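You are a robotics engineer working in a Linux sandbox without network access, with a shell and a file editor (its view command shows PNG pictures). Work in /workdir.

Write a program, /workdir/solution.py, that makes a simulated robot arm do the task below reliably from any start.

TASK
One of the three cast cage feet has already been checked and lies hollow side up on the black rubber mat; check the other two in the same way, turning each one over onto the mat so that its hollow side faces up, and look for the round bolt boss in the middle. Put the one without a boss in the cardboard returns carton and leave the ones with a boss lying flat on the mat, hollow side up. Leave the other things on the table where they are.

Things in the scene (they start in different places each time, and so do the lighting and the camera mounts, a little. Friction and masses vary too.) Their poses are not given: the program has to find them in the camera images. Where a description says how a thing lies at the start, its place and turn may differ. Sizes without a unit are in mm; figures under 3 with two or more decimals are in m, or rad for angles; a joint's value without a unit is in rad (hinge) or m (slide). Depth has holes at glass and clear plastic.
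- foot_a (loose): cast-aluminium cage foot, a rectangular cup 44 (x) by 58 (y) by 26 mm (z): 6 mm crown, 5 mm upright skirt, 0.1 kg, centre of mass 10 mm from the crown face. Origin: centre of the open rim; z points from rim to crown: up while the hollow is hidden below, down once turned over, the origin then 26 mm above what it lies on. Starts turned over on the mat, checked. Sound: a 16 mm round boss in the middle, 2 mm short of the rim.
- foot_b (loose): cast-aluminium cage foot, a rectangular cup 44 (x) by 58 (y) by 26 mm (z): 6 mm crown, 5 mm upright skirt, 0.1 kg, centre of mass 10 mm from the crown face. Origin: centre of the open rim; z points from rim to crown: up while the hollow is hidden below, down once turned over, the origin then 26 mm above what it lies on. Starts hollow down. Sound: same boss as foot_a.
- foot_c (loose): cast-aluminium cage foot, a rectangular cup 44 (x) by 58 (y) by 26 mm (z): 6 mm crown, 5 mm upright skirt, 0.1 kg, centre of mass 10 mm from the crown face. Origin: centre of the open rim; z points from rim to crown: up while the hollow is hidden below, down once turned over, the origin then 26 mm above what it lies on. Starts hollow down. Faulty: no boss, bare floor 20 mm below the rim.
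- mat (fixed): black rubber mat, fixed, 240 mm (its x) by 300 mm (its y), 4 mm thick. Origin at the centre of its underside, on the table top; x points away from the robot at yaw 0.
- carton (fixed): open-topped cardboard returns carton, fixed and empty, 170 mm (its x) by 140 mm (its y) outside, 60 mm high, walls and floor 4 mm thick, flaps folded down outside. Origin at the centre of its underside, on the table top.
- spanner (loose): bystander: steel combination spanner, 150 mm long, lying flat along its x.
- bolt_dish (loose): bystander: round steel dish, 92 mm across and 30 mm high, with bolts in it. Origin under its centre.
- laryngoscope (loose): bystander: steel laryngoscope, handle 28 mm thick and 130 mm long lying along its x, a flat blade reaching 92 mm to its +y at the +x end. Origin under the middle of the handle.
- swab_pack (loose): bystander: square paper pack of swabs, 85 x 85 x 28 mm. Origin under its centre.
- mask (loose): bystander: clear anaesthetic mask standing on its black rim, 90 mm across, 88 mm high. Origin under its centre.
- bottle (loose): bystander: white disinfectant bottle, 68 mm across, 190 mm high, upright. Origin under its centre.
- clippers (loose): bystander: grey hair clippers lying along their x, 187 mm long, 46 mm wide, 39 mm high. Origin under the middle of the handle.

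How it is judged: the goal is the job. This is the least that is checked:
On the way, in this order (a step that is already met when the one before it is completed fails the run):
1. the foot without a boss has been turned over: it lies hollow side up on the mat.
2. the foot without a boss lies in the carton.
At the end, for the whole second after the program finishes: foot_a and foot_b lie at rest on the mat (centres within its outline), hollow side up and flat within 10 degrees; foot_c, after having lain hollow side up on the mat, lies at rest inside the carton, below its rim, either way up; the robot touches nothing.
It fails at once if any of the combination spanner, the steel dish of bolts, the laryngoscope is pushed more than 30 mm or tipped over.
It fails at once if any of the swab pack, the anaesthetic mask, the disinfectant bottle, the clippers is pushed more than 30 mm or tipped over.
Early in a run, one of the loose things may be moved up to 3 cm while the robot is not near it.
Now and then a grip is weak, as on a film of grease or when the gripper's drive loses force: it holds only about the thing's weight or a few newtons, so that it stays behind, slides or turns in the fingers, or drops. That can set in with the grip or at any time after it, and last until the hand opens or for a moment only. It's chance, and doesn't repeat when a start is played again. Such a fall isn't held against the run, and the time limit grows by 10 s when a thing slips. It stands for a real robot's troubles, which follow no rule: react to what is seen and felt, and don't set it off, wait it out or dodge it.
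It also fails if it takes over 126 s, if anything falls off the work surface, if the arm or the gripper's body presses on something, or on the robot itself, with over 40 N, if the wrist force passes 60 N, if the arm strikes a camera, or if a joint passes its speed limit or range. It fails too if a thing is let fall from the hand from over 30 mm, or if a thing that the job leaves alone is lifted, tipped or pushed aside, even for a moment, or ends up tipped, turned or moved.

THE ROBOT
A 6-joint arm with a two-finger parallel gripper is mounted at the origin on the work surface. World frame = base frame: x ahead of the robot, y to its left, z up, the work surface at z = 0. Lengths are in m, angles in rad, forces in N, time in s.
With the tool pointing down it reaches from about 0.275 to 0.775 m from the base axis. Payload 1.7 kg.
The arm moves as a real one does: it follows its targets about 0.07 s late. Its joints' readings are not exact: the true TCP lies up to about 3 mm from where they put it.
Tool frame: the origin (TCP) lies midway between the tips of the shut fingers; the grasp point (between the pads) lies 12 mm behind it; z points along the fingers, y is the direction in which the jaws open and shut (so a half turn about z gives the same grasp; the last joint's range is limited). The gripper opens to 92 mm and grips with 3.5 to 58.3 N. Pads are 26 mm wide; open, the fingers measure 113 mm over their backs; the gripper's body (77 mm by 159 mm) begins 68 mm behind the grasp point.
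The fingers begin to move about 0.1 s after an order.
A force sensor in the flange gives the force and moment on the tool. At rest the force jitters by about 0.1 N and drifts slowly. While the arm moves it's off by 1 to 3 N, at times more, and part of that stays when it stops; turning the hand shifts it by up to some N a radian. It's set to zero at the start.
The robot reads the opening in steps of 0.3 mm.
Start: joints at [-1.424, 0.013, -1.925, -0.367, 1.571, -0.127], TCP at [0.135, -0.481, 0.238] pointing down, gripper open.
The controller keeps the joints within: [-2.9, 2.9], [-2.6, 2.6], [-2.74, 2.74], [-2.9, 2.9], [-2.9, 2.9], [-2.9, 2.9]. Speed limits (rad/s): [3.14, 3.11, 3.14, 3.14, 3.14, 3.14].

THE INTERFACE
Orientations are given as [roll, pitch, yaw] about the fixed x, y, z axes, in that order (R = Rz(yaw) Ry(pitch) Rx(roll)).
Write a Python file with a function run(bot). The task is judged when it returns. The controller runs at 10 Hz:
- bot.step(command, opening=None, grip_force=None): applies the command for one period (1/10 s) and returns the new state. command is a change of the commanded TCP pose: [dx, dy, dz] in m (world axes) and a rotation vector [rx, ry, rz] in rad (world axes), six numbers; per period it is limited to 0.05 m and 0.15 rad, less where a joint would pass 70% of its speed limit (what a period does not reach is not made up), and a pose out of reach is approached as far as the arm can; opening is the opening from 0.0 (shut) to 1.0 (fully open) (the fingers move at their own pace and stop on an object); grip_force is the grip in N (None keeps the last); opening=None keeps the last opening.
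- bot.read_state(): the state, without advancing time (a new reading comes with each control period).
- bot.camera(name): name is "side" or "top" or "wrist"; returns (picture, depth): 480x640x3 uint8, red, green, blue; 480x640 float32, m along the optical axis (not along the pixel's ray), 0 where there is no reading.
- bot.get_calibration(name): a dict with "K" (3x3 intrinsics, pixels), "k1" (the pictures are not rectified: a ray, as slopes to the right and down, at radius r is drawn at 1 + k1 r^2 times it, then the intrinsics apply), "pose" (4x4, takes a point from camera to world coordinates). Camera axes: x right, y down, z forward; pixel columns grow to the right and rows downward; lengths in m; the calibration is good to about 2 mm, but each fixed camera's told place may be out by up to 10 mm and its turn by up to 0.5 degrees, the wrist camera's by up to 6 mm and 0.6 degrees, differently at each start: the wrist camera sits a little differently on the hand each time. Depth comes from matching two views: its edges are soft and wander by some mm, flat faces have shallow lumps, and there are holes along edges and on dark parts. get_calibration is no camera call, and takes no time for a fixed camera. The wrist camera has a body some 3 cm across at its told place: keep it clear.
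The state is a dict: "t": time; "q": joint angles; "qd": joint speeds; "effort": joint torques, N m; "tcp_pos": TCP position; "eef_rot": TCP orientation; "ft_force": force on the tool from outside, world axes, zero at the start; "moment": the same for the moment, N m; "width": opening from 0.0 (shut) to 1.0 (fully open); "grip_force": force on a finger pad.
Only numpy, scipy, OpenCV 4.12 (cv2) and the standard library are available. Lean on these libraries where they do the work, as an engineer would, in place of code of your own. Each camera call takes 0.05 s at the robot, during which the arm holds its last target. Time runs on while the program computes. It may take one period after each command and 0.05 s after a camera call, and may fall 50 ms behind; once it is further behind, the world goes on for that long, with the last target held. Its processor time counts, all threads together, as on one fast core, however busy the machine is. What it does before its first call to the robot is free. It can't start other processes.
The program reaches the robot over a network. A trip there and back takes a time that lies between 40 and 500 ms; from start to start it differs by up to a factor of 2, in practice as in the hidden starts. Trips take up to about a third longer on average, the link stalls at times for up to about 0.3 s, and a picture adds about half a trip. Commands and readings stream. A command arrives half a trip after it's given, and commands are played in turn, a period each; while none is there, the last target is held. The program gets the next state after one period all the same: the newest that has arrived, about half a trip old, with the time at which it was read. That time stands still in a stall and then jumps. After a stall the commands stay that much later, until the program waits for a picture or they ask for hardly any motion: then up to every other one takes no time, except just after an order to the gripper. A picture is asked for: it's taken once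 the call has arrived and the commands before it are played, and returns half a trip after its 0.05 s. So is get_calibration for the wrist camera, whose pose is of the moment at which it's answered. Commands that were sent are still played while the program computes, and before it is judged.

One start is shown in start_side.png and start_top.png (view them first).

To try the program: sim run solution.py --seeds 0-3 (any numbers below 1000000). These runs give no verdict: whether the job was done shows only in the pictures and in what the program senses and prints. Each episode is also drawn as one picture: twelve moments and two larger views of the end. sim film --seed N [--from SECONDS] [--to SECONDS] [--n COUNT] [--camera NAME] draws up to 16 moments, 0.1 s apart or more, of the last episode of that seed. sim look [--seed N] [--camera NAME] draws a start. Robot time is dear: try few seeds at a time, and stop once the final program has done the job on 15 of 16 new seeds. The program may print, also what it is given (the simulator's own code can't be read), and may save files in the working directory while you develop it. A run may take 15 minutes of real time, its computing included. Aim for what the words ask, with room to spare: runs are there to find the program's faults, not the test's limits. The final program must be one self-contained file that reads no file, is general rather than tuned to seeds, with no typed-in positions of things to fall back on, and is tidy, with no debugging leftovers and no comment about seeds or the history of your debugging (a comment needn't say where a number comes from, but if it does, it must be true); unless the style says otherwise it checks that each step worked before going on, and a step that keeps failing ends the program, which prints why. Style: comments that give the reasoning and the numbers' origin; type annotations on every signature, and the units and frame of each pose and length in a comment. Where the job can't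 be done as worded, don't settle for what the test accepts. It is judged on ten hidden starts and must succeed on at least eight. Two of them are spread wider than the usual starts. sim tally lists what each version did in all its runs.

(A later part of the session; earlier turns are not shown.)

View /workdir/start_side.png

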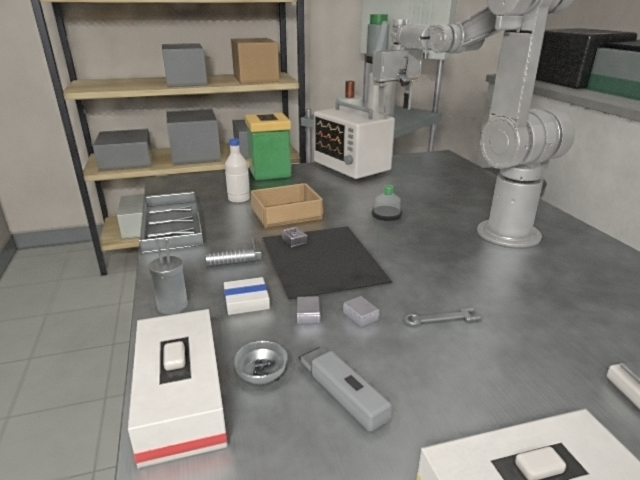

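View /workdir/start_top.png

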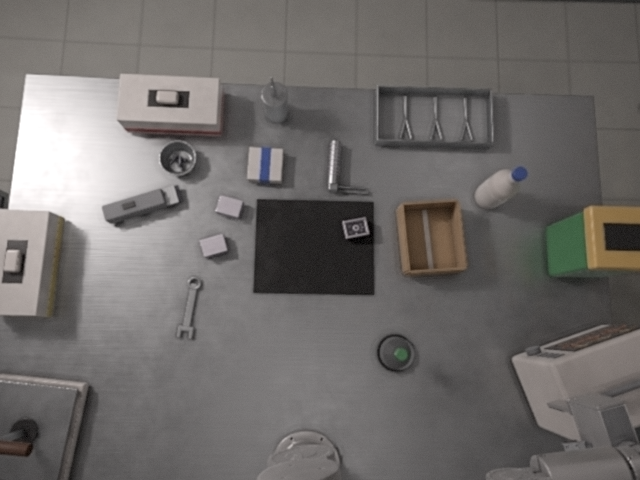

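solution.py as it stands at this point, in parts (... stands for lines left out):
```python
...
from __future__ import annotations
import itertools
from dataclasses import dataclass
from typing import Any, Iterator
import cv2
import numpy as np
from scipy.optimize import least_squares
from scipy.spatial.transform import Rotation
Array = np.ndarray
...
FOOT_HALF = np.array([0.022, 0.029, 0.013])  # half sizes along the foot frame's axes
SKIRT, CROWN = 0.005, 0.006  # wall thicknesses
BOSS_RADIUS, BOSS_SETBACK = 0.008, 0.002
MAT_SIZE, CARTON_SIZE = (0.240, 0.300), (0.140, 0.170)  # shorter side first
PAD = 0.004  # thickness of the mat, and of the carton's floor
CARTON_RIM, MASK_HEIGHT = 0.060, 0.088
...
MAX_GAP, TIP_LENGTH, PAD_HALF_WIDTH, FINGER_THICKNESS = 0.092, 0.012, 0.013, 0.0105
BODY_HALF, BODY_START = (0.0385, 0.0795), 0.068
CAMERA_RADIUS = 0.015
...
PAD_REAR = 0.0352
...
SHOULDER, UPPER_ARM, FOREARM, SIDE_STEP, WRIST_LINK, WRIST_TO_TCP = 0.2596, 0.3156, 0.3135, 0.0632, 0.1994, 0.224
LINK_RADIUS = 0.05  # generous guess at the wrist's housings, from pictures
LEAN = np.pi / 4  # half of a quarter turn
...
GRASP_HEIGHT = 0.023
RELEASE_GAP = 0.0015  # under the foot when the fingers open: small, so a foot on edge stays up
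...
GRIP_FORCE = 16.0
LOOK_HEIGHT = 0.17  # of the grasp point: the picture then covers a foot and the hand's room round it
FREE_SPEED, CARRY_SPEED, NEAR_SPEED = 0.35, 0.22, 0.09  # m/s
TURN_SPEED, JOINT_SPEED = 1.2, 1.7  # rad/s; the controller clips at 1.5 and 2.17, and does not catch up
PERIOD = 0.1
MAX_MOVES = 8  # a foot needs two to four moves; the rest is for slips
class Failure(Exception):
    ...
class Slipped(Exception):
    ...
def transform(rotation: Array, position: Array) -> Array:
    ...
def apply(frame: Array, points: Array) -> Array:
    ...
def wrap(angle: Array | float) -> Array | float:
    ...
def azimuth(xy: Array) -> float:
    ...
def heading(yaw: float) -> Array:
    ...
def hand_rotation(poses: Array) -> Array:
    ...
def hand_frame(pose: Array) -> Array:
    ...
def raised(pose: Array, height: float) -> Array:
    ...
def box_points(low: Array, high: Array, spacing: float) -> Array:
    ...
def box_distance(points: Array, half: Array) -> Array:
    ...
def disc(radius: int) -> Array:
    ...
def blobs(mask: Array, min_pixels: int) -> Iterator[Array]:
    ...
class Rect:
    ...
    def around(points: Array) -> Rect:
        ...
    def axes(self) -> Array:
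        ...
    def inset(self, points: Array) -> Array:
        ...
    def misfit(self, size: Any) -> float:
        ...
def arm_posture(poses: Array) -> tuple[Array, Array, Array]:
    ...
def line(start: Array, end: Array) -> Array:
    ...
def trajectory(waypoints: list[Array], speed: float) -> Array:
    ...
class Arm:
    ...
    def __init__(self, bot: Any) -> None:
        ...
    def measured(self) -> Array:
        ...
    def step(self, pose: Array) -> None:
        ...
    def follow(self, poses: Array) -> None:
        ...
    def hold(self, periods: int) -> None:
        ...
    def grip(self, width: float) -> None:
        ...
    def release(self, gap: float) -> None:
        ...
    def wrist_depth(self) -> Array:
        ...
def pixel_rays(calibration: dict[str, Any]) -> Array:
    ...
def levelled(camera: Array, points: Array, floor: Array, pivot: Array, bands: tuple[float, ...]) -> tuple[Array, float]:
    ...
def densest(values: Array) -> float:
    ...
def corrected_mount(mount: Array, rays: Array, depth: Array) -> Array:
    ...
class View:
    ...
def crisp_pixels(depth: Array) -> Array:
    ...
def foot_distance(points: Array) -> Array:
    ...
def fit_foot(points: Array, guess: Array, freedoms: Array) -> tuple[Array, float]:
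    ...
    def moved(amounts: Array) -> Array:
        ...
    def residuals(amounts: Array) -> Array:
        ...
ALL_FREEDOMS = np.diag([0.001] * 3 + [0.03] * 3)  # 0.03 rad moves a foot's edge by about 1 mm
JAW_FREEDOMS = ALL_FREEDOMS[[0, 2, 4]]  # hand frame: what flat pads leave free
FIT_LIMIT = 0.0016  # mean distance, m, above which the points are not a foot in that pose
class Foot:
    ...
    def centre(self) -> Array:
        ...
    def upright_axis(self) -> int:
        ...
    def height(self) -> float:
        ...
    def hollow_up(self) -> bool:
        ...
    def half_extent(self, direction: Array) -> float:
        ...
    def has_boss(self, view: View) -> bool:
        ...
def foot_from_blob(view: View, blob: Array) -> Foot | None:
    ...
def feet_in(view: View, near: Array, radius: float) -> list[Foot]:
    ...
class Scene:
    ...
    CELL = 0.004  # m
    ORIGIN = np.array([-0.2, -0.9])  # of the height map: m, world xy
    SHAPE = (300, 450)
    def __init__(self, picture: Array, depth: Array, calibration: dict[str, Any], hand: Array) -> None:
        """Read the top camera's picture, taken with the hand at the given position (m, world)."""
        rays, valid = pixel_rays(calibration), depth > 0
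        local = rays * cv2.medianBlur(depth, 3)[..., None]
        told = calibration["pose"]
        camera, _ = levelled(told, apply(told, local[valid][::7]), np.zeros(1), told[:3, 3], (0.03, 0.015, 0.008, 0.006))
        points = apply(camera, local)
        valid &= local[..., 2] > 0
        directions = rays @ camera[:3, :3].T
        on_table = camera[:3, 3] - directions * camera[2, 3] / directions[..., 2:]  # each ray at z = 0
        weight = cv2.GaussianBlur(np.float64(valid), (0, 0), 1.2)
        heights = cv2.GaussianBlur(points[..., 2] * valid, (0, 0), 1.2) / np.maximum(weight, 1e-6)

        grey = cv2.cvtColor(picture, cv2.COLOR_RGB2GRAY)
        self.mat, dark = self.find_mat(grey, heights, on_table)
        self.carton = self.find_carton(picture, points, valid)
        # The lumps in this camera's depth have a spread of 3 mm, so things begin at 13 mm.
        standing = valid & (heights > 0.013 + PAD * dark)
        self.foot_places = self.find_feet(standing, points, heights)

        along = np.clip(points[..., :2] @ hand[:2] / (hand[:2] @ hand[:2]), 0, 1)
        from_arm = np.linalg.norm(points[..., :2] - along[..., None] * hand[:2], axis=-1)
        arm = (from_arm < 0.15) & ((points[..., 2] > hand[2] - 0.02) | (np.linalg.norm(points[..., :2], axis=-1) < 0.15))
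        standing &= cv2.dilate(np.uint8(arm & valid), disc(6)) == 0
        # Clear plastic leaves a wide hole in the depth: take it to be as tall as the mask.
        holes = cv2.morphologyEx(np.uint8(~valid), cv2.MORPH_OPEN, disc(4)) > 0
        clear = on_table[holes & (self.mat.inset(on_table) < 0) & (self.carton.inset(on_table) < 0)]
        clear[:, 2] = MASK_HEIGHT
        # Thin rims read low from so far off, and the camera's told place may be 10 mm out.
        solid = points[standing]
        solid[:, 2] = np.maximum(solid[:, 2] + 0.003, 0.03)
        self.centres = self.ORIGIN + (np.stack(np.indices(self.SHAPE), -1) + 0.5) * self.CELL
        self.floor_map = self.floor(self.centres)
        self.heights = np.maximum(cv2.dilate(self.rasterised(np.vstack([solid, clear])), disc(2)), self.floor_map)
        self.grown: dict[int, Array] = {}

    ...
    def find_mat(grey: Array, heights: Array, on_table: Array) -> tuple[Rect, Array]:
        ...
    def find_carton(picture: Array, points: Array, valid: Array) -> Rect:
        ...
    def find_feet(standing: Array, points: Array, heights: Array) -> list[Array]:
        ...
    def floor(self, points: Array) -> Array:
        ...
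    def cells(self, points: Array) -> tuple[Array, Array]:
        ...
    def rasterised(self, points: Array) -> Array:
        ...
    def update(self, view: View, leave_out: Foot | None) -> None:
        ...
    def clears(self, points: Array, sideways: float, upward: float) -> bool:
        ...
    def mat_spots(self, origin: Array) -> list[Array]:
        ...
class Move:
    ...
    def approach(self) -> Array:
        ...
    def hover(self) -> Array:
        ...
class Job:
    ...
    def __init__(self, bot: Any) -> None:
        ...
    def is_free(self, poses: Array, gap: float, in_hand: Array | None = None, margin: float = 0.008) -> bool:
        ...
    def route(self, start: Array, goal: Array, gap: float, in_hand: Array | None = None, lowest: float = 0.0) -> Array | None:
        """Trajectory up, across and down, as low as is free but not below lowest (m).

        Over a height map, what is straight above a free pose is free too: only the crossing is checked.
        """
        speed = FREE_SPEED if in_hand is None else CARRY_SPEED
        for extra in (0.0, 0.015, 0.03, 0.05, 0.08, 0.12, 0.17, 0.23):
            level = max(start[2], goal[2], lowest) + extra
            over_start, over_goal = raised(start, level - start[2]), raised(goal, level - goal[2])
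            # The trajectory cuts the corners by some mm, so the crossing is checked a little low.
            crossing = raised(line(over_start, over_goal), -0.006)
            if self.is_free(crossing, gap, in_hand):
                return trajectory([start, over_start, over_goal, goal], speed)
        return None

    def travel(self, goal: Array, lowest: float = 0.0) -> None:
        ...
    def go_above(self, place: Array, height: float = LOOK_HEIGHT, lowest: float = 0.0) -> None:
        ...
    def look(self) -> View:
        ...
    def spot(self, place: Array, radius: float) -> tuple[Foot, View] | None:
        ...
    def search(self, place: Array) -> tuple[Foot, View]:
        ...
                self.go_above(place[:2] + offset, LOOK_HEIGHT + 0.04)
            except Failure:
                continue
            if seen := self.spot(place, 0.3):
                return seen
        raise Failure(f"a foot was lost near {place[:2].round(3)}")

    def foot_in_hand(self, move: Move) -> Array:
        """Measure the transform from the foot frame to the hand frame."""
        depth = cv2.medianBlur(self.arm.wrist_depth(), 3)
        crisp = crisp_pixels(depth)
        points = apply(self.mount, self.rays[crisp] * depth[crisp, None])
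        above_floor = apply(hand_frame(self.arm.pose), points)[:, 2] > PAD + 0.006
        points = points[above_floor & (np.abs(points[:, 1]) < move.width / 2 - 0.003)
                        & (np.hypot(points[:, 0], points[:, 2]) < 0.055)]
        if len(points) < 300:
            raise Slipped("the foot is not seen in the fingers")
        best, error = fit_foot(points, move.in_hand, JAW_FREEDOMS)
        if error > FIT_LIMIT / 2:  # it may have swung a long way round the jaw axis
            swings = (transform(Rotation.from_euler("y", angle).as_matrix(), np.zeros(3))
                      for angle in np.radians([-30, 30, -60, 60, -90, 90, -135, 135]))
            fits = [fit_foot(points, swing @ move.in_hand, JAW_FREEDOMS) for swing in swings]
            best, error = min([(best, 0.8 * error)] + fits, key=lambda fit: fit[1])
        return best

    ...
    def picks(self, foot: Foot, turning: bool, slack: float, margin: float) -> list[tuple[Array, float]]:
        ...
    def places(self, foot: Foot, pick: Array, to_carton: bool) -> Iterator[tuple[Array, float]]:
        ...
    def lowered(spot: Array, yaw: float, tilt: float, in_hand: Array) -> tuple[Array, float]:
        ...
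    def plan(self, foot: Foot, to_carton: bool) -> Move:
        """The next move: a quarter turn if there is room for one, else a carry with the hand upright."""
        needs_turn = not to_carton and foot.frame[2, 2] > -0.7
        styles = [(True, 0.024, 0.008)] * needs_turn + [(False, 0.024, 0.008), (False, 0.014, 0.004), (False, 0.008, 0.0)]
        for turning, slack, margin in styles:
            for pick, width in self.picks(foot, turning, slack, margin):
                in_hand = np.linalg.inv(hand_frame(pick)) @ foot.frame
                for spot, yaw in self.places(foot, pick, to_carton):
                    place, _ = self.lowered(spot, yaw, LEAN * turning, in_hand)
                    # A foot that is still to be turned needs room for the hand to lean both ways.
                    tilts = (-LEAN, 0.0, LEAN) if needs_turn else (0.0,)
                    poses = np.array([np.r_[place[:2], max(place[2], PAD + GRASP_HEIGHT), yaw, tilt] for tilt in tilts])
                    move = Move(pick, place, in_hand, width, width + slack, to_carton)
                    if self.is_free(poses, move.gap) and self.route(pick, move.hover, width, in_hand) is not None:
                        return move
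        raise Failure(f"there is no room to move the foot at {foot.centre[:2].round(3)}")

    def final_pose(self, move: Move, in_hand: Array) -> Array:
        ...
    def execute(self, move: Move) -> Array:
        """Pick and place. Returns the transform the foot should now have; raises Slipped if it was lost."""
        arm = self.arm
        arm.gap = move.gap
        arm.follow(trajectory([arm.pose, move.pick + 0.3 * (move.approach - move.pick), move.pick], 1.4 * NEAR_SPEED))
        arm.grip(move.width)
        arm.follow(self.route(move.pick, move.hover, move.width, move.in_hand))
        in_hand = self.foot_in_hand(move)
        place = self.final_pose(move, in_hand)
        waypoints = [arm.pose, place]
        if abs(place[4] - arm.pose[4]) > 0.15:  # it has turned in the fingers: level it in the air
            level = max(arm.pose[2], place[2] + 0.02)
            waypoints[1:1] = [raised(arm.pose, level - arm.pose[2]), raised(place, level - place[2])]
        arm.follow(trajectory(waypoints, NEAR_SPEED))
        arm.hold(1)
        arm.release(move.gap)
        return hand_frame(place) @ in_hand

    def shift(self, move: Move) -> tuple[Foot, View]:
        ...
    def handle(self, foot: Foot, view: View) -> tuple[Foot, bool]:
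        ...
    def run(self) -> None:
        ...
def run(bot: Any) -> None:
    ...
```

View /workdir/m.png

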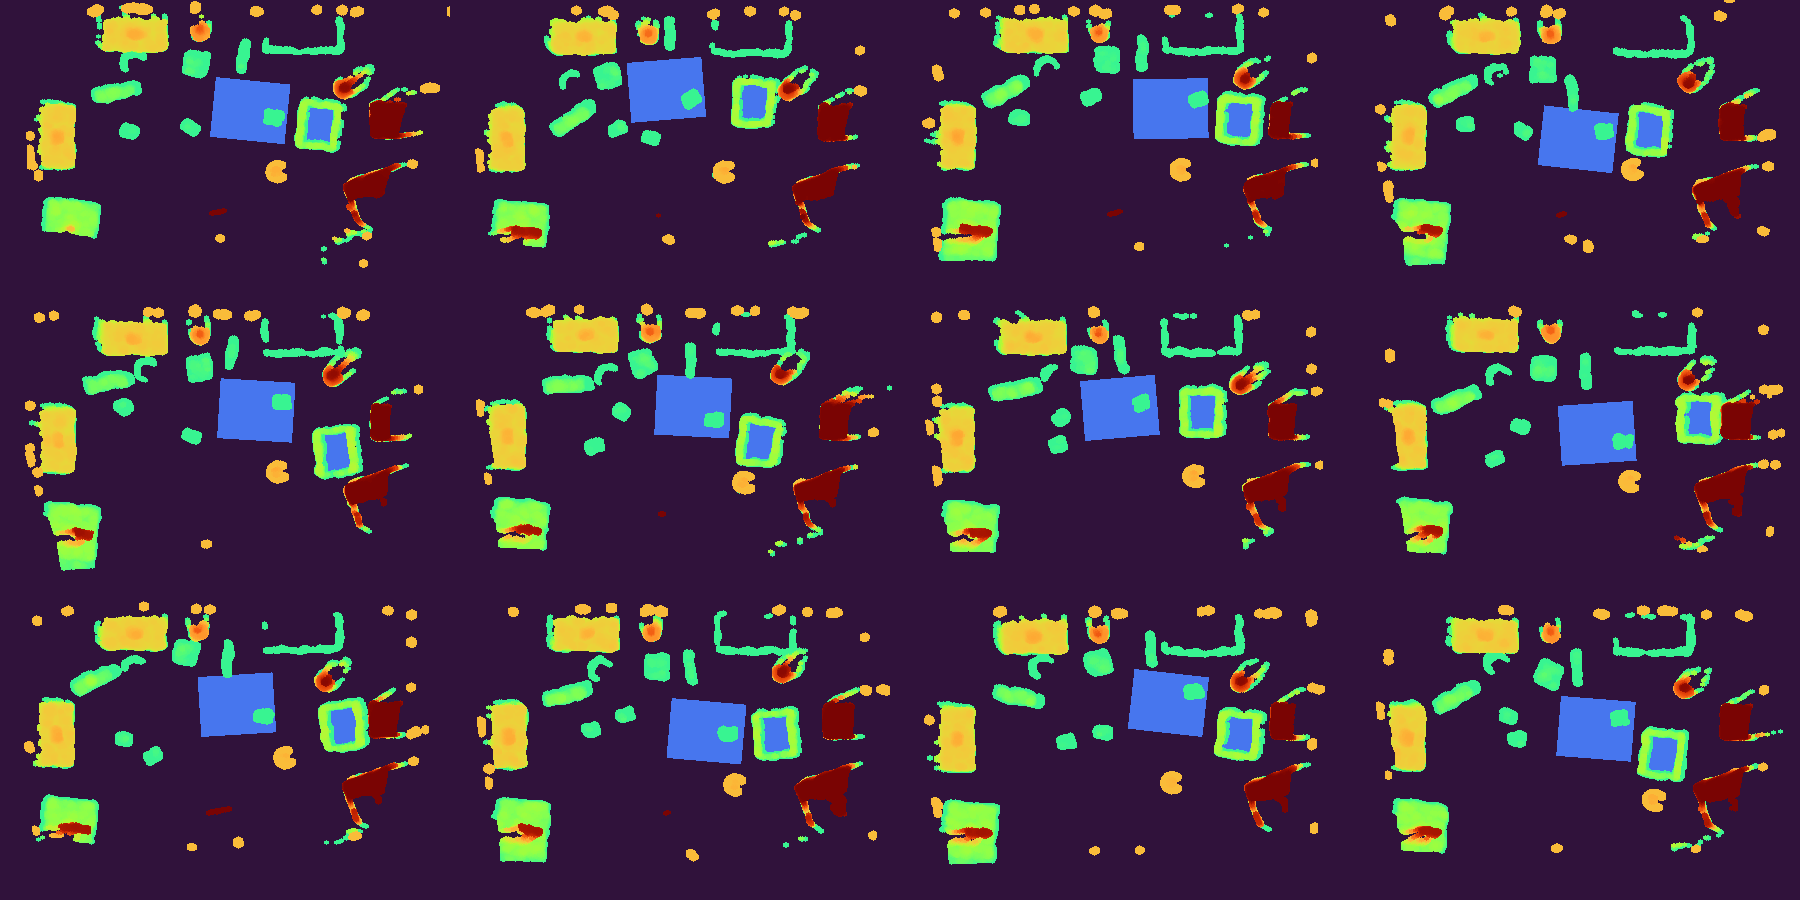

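```bash
cd /workdir; python3 - <<'E'
s=open('solution.py').read()
s=s.replace("""        arm = (from_arm < 0.15) & ((points[..., 2] > hand[2] - 0.02) | (np.linalg.norm(points[..., :2], axis=-1) < 0.15))
""","""        arm = ((from_arm < 0.15) & (points[..., 2] > hand[2] - 0.02)) | (np.linalg.norm(points[..., :2], axis=-1) < 0.2)
""")
s=s.replace("""        self.grown: dict""","""        # The carton is empty, but smear from its walls narrows it: keep only wall and 10 mm of doubt.
        self.heights[self.carton.inset(self.centres) > PAD + 0.010] = PAD
        self.grown: dict""")
s=s.replace("""        speed = FREE_SPEED if in_hand is None else CARRY_SPEED
""","""        speed = FREE_SPEED if in_hand is None else CARRY_SPEED
        if min(self.scene.mat.inset(start), self.scene.mat.inset(goal)) < 0:
            lowest = max(lowest, 0.075)  # a held foot then clears the dish, which the top camera may miss
""")
open('solution.py','w').write(s)
E
cat > wrap.txt <<'E'

# ---- dev wrapper
import pickle, traceback, time
np.set_printoptions(precision=4,suppress=True,linewidth=170)
class Rec:
    def __init__(s,b): s.b=b; s.pics=[]; s.steps=[]; s.cal={}; s.s0=b.read_state()
    def step(s,c,o=None,g=None):
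        r=s.b.step(c,o,g); s.steps.append((c,o,r)); return r
    def read_state(s): return s.b.read_state()
    def camera(s,n):
        r=s.b.camera(n); s.pics.append((n,r[0],r[1],s.b.read_state(),len(s.steps))); return r
    def get_calibration(s,n): s.cal[n]=s.b.get_calibration(n); return s.cal[n]
def _log(cls,name,fmt):
    f=getattr(cls,name)
    def g(self,*a,**k):
        r=f(self,*a,**k); print('  %5.1f'%self.arm.state['t'],name,fmt(self,a,r)); return r
    setattr(cls,name,g)
_log(Job,'spot',lambda s,a,r: None if r is None else f"d={1000*(r[0].centre[:2]-a[0][:2])} c={r[0].centre} crown={r[0].frame[:3,2].round(2)} h={r[0].height} herr={s.arm.height_error*1000:.1f}")
_log(Job,'plan',lambda s,a,r:f"pick={r.pick} place={r.place} w={r.width} gap={r.gap:.3f}")
_log(Job,'foot_in_hand',lambda s,a,r:f"d={1000*(r-a[0].in_hand)[:3,3]} ang={np.degrees(Rotation.from_matrix(r[:3,:3]@a[0].in_hand[:3,:3].T).as_rotvec()[1]):.1f} F={s.arm.state['grip_force']:.1f}")
_run=run
def run(bot):
    r=Rec(bot)
    try: _run(r)
    except Exception: print(traceback.format_exc())
    finally:
        n='d/r%d.pkl'%int(abs(r.cal['top']['pose'][0,3])*1e7); print(n)
        pickle.dump((r.s0,r.cal,r.pics,r.steps),open(n,'wb'))
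E
cat > dev.sh <<'E'
cat solution.py wrap.txt > dev.py; sim run dev.py --seeds $1
E
sh dev.sh 0
```

```text
seed 0: ran (7.16 s, 0.3 s of it while the program computed)
  peaks (forces smoothed over 0.04 s; joint_speed as a share of its limit): {'wrist_N': 2.68, 'joint_speed': 0.35}
  printed:
        5.5 spot d=[-1.0833 13.6159] c=[0.5655 0.117  0.0131] crown=[-0.  0.  1.] h=0.026 herr=-0.7
    Traceback (most recent call last):
      File "/workdir/dev.py", line 976, in run
        try: _run(r)
             ~~~~^^^
      File "/workdir/dev.py", line 950, in run
        Job(bot).run()
        ~~~~~~~~~~~~^^
      File "/workdir/dev.py", line 940, in run
        foot, is_sound = self.handle(*seen)
                         ~~~~~~~~~~~^^^^^^^
      File "/workdir/dev.py", line 904, in handle
        move = self.plan(foot, faulty and fits)
      File "/workdir/dev.py", line 968, in g
        r=f(self,*a,**k); print('  %5.1f'%self.arm.state['t'],name,fmt(self,a,r)); return r
      File "/workdir/dev.py", line 813, in plan
        styles = [(True, 0.024, 0.008)] * needs_turn + [(False, 0.024, 0.008), (False, 0.014, 0.004), (False, 0.008, 0.0)]
                 ~~~~~~~~~~~~~~~~~~~~~~~^~~~~~~~~~~~
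    TypeError: can't multiply sequence by non-int of type 'numpy.bool'
    
    d/r3118607.pkl
seed 0 drawn, picture: /workdir/pics/film_26_0.png
1 run
```

```bash
cd /workdir; wc solution.py; sed -i 's/needs_turn = not to_carton and foot.frame\[2, 2\] > -0.7/needs_turn = not to_carton and bool(foot.frame[2, 2] > -0.7)/' solution.py; sh dev.sh 0
```

```text
  952  6623 51356 solution.py
seed 0: ran (76.73 s, 1.5 s of it while the program computed)
  peaks (forces smoothed over 0.04 s; joint_speed as a share of its limit): {'wrist_N': 19.44, 'joint_speed': 0.39}
  printed:
        5.5 spot d=[-1.0833 13.6159] c=[0.5655 0.117  0.0131] crown=[-0.  0.  1.] h=0.026 herr=-0.7
        5.5 plan pick=[ 0.5655  0.117   0.0231  1.1639 -0.7854] place=[ 0.583  -0.048   0.0345  1.4715  0.7854] w=0.044 gap=0.068
        8.1 spot d=[ 4.3427 -0.541 ] c=[0.5698 0.1164 0.013 ] crown=[0.01 0.   1.  ] h=0.026 herr=3.7
        8.1 plan pick=[ 0.5698  0.1164  0.023   1.2314 -0.7854] place=[ 0.583  -0.048   0.0345  1.4715  0.7854] w=0.044 gap=0.068
       12.8 foot_in_hand d=[-2.9563  0.     -0.125 ] ang=0.1 F=16.0
       16.8 spot d=[-0.4474 -3.8946] c=[ 0.5816 -0.0619  0.0332] crown=[0.09 1.   0.01] h=0.058 herr=-1.1
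       16.8 plan pick=[ 0.5807 -0.0717  0.0332  1.4833 -0.7854] place=[ 0.602  -0.058   0.0285  1.4747  0.7854] w=0.044 gap=0.068
       21.1 foot_in_hand d=[ 1.8889  0.     -0.2798] ang=-0.2 F=16.0
       24.5 spot d=[-0.4643  0.7569] c=[ 0.6015 -0.0572  0.0171] crown=[-0.   -0.01 -1.  ] h=0.026 herr=-0.9
    24.5 s: hollow side up on the mat, no boss
       24.5 plan pick=[ 0.6015 -0.0572  0.0271  1.5186  0.    ] place=[ 0.4915 -0.3806  0.0287  1.6432  0.    ] w=0.044 gap=0.068
       25.8 spot d=[1.1032 0.0986] c=[ 0.6026 -0.0571  0.0171] crown=[ 0.  0. -1.] h=0.026 herr=-0.6
       25.8 plan pick=[ 0.6026 -0.0571  0.0271  1.4709  0.    ] place=[ 0.4915 -0.3806  0.0286  1.6432  0.    ] w=0.044 gap=0.068
       31.0 foot_in_hand d=[ 0.5973  0.     -0.2593] ang=-0.2 F=15.9
       33.7 spot d=[-2.7202  0.1394] c=[ 0.4888 -0.3805  0.017 ] crown=[-0.  0. -1.] h=0.026 herr=-2.1
    33.7 s: the faulty foot is in the carton
       37.6 spot d=[-10.5619   2.8844] c=[0.4636 0.4582 0.0129] crown=[-0.    0.01  1.  ] h=0.026 herr=-1.5
       37.6 plan pick=[ 0.4643  0.4576  0.0229  2.4997 -0.7854] place=[ 0.5227 -0.028   0.0285  1.4981  0.7854] w=0.058 gap=0.082
       39.8 spot d=[0.2865 0.287 ] c=[0.4639 0.4585 0.013 ] crown=[0. 0. 1.] h=0.026 herr=0.2
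       39.8 plan pick=[0.4639 0.4585 0.023  2.5792 0.    ] place=[ 0.522  -0.038   0.0286  1.4981  0.    ] w=0.058 gap=0.082
       46.3 foot_in_hand d=[-1.3012  0.      0.3483] ang=-0.2 F=16.0
       49.2 spot d=[-0.9086  1.7922] c=[ 0.5211 -0.0362  0.0169] crown=[0.   0.01 1.  ] h=0.026 herr=-1.1
       49.2 plan pick=[ 0.521  -0.0371  0.0269  1.5005 -0.7854] place=[ 0.5235 -0.0681  0.0285  1.4225  0.7854] w=0.058 gap=0.082
       53.7 foot_in_hand d=[ 0.593   0.     -1.1799] ang=0.1 F=16.0
       57.7 spot d=[-1.2489  3.8139] c=[ 0.5208 -0.0742  0.0259] crown=[ 0.15  0.99 -0.01] h=0.044 herr=-1.1
       57.7 plan pick=[ 0.5193 -0.0839  0.0269  1.4225 -0.7854] place=[ 0.5022 -0.077   0.0285  1.4167  0.7854] w=0.058 gap=0.082
    60.7 s: the fingers closed on nothing; looking for the foot
       63.2 spot d=[-13.4689   9.4484] c=[ 0.5012 -0.0729  0.0261] crown=[-0.44 -0.9   0.01] h=0.044 herr=-1.2
       63.2 plan pick=[ 0.5012 -0.0729  0.0271  1.1167  0.    ] place=[ 0.542  -0.058   0.0287  1.4642  0.    ] w=0.058 gap=0.082
       65.0 spot d=[-1.3441  0.5666] c=[ 0.4999 -0.0723  0.0261] crown=[ 0.33  0.94 -0.  ] h=0.044 herr=0.1
       65.0 plan pick=[ 0.4966 -0.0817  0.0271  1.2348 -0.7854] place=[ 0.5221 -0.077   0.0285  1.4225  0.7854] w=0.058 gap=0.082
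       70.4 foot_in_hand d=[0.9973 0.     1.8363] ang=-0.0 F=15.9
       73.5 spot d=[0.3844 1.0306] c=[ 0.5224 -0.077   0.0171] crown=[-0. -0. -1.] h=0.026 herr=-1.1
    73.5 s: hollow side up on the mat, boss present
       75.1 spot d=[-3.2588  0.0428] c=[ 0.5505 -0.2102  0.0172] crown=[ 0.01 -0.01 -1.  ] h=0.026 herr=-2.1
    75.1 s: done
    d/r3118607.pkl
seed 0 drawn, picture: /workdir/pics/film_27_0.png
1 run
```

View /workdir/pics/film_27_0.png

```bash
cd /workdir; cat > rp.py <<'E'
"""offline perception replay: draws fitted boxes on the wrist pictures"""
import pickle,sys,numpy as np,cv2,itertools,time
import solution as S
np.set_printoptions(precision=4,suppress=True,linewidth=170)
class B:
    def __init__(s,f): s.s,s.cal,s.pics,s.steps=pickle.load(open(f,'rb')); s.i=0
    def read_state(s): return s.s
    def step(s,*a): return s.s
    def get_calibration(s,n): return s.cal[n]
    def camera(s,n):
        p=s.pics[s.i]; s.i+=1; s.s=p[3]; return p[1],p[2]
def draw(im,J,cal,T):
    C=np.array(list(itertools.product((-1,1),repeat=3)))*S.FOOT_HALF
    P=S.apply(T,C);uv=cv2.projectPoints(P,np.zeros(3),np.zeros(3),cal['K'],np.array([cal['k1'],0,0,0]))[0][:,0]
    for a,b in itertools.combinations(range(8),2):
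        if bin(a^b).count('1')==1: cv2.line(im,tuple((uv[a]*16).astype(int)),tuple((uv[b]*16).astype(int)),(0,255,0) if C[a,2]>0 and C[b,2]>0 else (0,0,255),1,cv2.LINE_AA,4)
    return uv.mean(0)
if __name__=='__main__':
    b=B(sys.argv[1]);J=S.Job(b);out=[]
    cams=[];lv=S.levelled
    def lev(*a): r=lv(*a);cams.append((a[0],r[0]));return r
    S.levelled=lev
    while b.i<len(b.pics):
        p=b.pics[b.i];im=p[1][...,::-1].copy();c=(340,280)
        try:
            v=J.look();F=S.feet_in(v,J.arm.measured()[:3,3],.3) if p[3]['grip_force']<1 else []
            print(b.i-1,round(p[3]['t'],1),'herr %.1f'%(J.arm.height_error*1e3),'tilt',np.degrees(S.Rotation.from_matrix(cams[-1][0][:3,:3].T@cams[-1][1][:3,:3]).as_rotvec()).round(2))
            for f in F[::-1]:
                c=draw(im,J,b.cal['wrist'],np.linalg.inv(cams[-1][1])@f.frame);print('     ',f.centre*1e3,f.height,'yaw %.1f'%(np.degrees(S.azimuth(f.frame[:2,(f.upright_axis+1)%3]))%90),f.frame[:3,2].round(2))
        except S.Failure as e: print(e)
        d=p[2];x,y=int(np.clip(c[0],110,530)),int(np.clip(c[1],110,370));sl=np.s_[y-110:y+110,x-110:x+110]
        m=np.median(d[y-10:y+10,x-10:x+10]);dv=cv2.applyColorMap(np.uint8(np.clip((d-m+.03)/.09,0,1)*255),cv2.COLORMAP_TURBO);dv[~S.crisp_pixels(cv2.medianBlur(d,3))]//=3
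        t=cv2.resize(np.vstack([im[sl],dv[sl]]),None,fx=1.45,fy=1.45);cv2.putText(t,str(b.i-1),(5,25),0,.8,(0,255,255),2);out.append(t)
    while len(out)%6: out.append(out[0]*0)
    cv2.imwrite('m.png',np.vstack([np.hstack(out[k:k+6]) for k in range(0,len(out),6)]))
E
python3 rp.py d/r3118607.pkl
```

View /workdir/m.png

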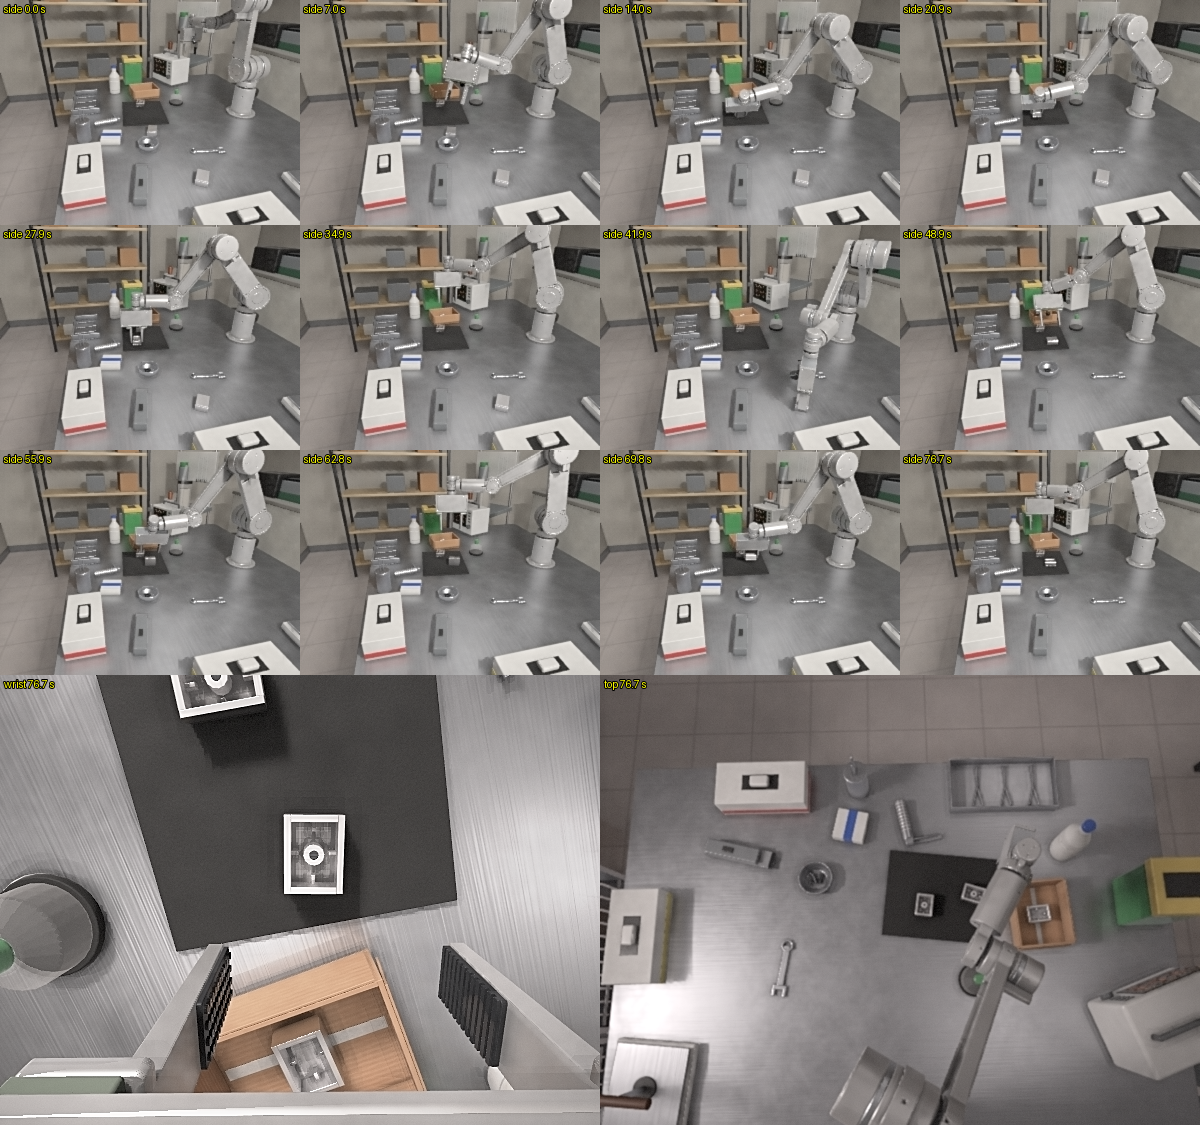

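```text
2 5.5 herr -0.7 tilt [-0.17  0.53  0.14]
      [565.4675 116.9666  13.1247] 0.026 yaw 66.7 [-0.  0.  1.]
3 8.1 herr 3.7 tilt [-0.07 -0.56  0.33]
      [664.8418 364.6142  15.6426] 0.026 yaw 72.7 [-0.01 -0.04  1.  ]
      [569.8102 116.4256  13.0087] 0.026 yaw 70.6 [0.01 0.   1.  ]
4 12.8 herr -1.9 tilt [0.1  0.28 0.48]
5 16.8 herr -1.1 tilt [ 0.12 -0.04  0.03]
      [581.5526 -61.8946  33.1718] 0.058 yaw 85.0 [0.09 1.   0.01]
6 21.1 herr -0.7 tilt [0.07 0.2  0.33]
7 24.5 herr -0.9 tilt [0.11 0.29 0.08]
      [601.5357 -57.2431  17.0914] 0.026 yaw 87.0 [-0.   -0.01 -1.  ]
8 25.8 herr -0.6 tilt [0.15 0.21 0.05]
      [602.6389 -57.1445  17.1232] 0.026 yaw 84.3 [ 0.  0. -1.]
9 31.0 herr -0.4 tilt [0.4  0.23 0.06]
10 33.7 herr -2.1 tilt [0.2  0.42 0.11]
      [ 488.8246 -380.4876   17.0015] 0.026 yaw 6.7 [-0.  0. -1.]
11 37.6 herr -1.5 tilt [0.2  0.34 0.09]
      [463.5765 458.1693  12.9378] 0.026 yaw 53.2 [-0.    0.01  1.  ]
12 39.8 herr 0.2 tilt [ 0.24 -0.17  0.1 ]
      [463.863  458.4563  12.9976] 0.026 yaw 57.8 [0. 0. 1.]
13 46.3 herr -0.9 tilt [0.14 0.23 0.06]
14 49.2 herr -1.1 tilt [ 0.14 -0.04  0.03]
      [521.0914 -36.2078  16.8958] 0.026 yaw 86.0 [0.   0.01 1.  ]
15 53.7 herr -1.7 tilt [0.12 0.26 0.44]
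16 57.7 herr -1.1 tilt [ 0.14 -0.02  0.01]
      [520.7511 -74.1861  25.876 ] 0.044 yaw 81.5 [ 0.15  0.99 -0.01]
17 63.2 herr -1.2 tilt [0.12 0.29 0.08]
      [ 549.2447 -209.5782   16.985 ] 0.026 yaw 74.9 [-0.04 -0.   -1.  ]
      [501.2237 -72.8814  26.0686] 0.044 yaw 64.0 [-0.44 -0.9   0.01]
18 65.0 herr 0.1 tilt [0.03 0.13 0.03]
      [499.8796 -72.3147  26.0501] 0.044 yaw 70.7 [ 0.33  0.94 -0.  ]
19 70.4 herr 0.0 tilt [0.07 0.1  0.17]
20 73.5 herr -1.1 tilt [0.13 0.3  0.08]
      [ 549.1323 -209.5159   16.8597] 0.026 yaw 71.9 [-0.01  0.   -1.  ]
      [522.3844 -76.9694  17.1022] 0.026 yaw 83.4 [-0. -0. -1.]
21 75.1 herr -2.1 tilt [0.15 0.36 0.09]
      [ 491.5272 -380.8597   17.1841] 0.026 yaw 3.4 [ 0.   -0.01 -1.  ]
      [ 550.4763 -210.2266   17.1941] 0.026 yaw 73.3 [ 0.01 -0.01 -1.  ]
```

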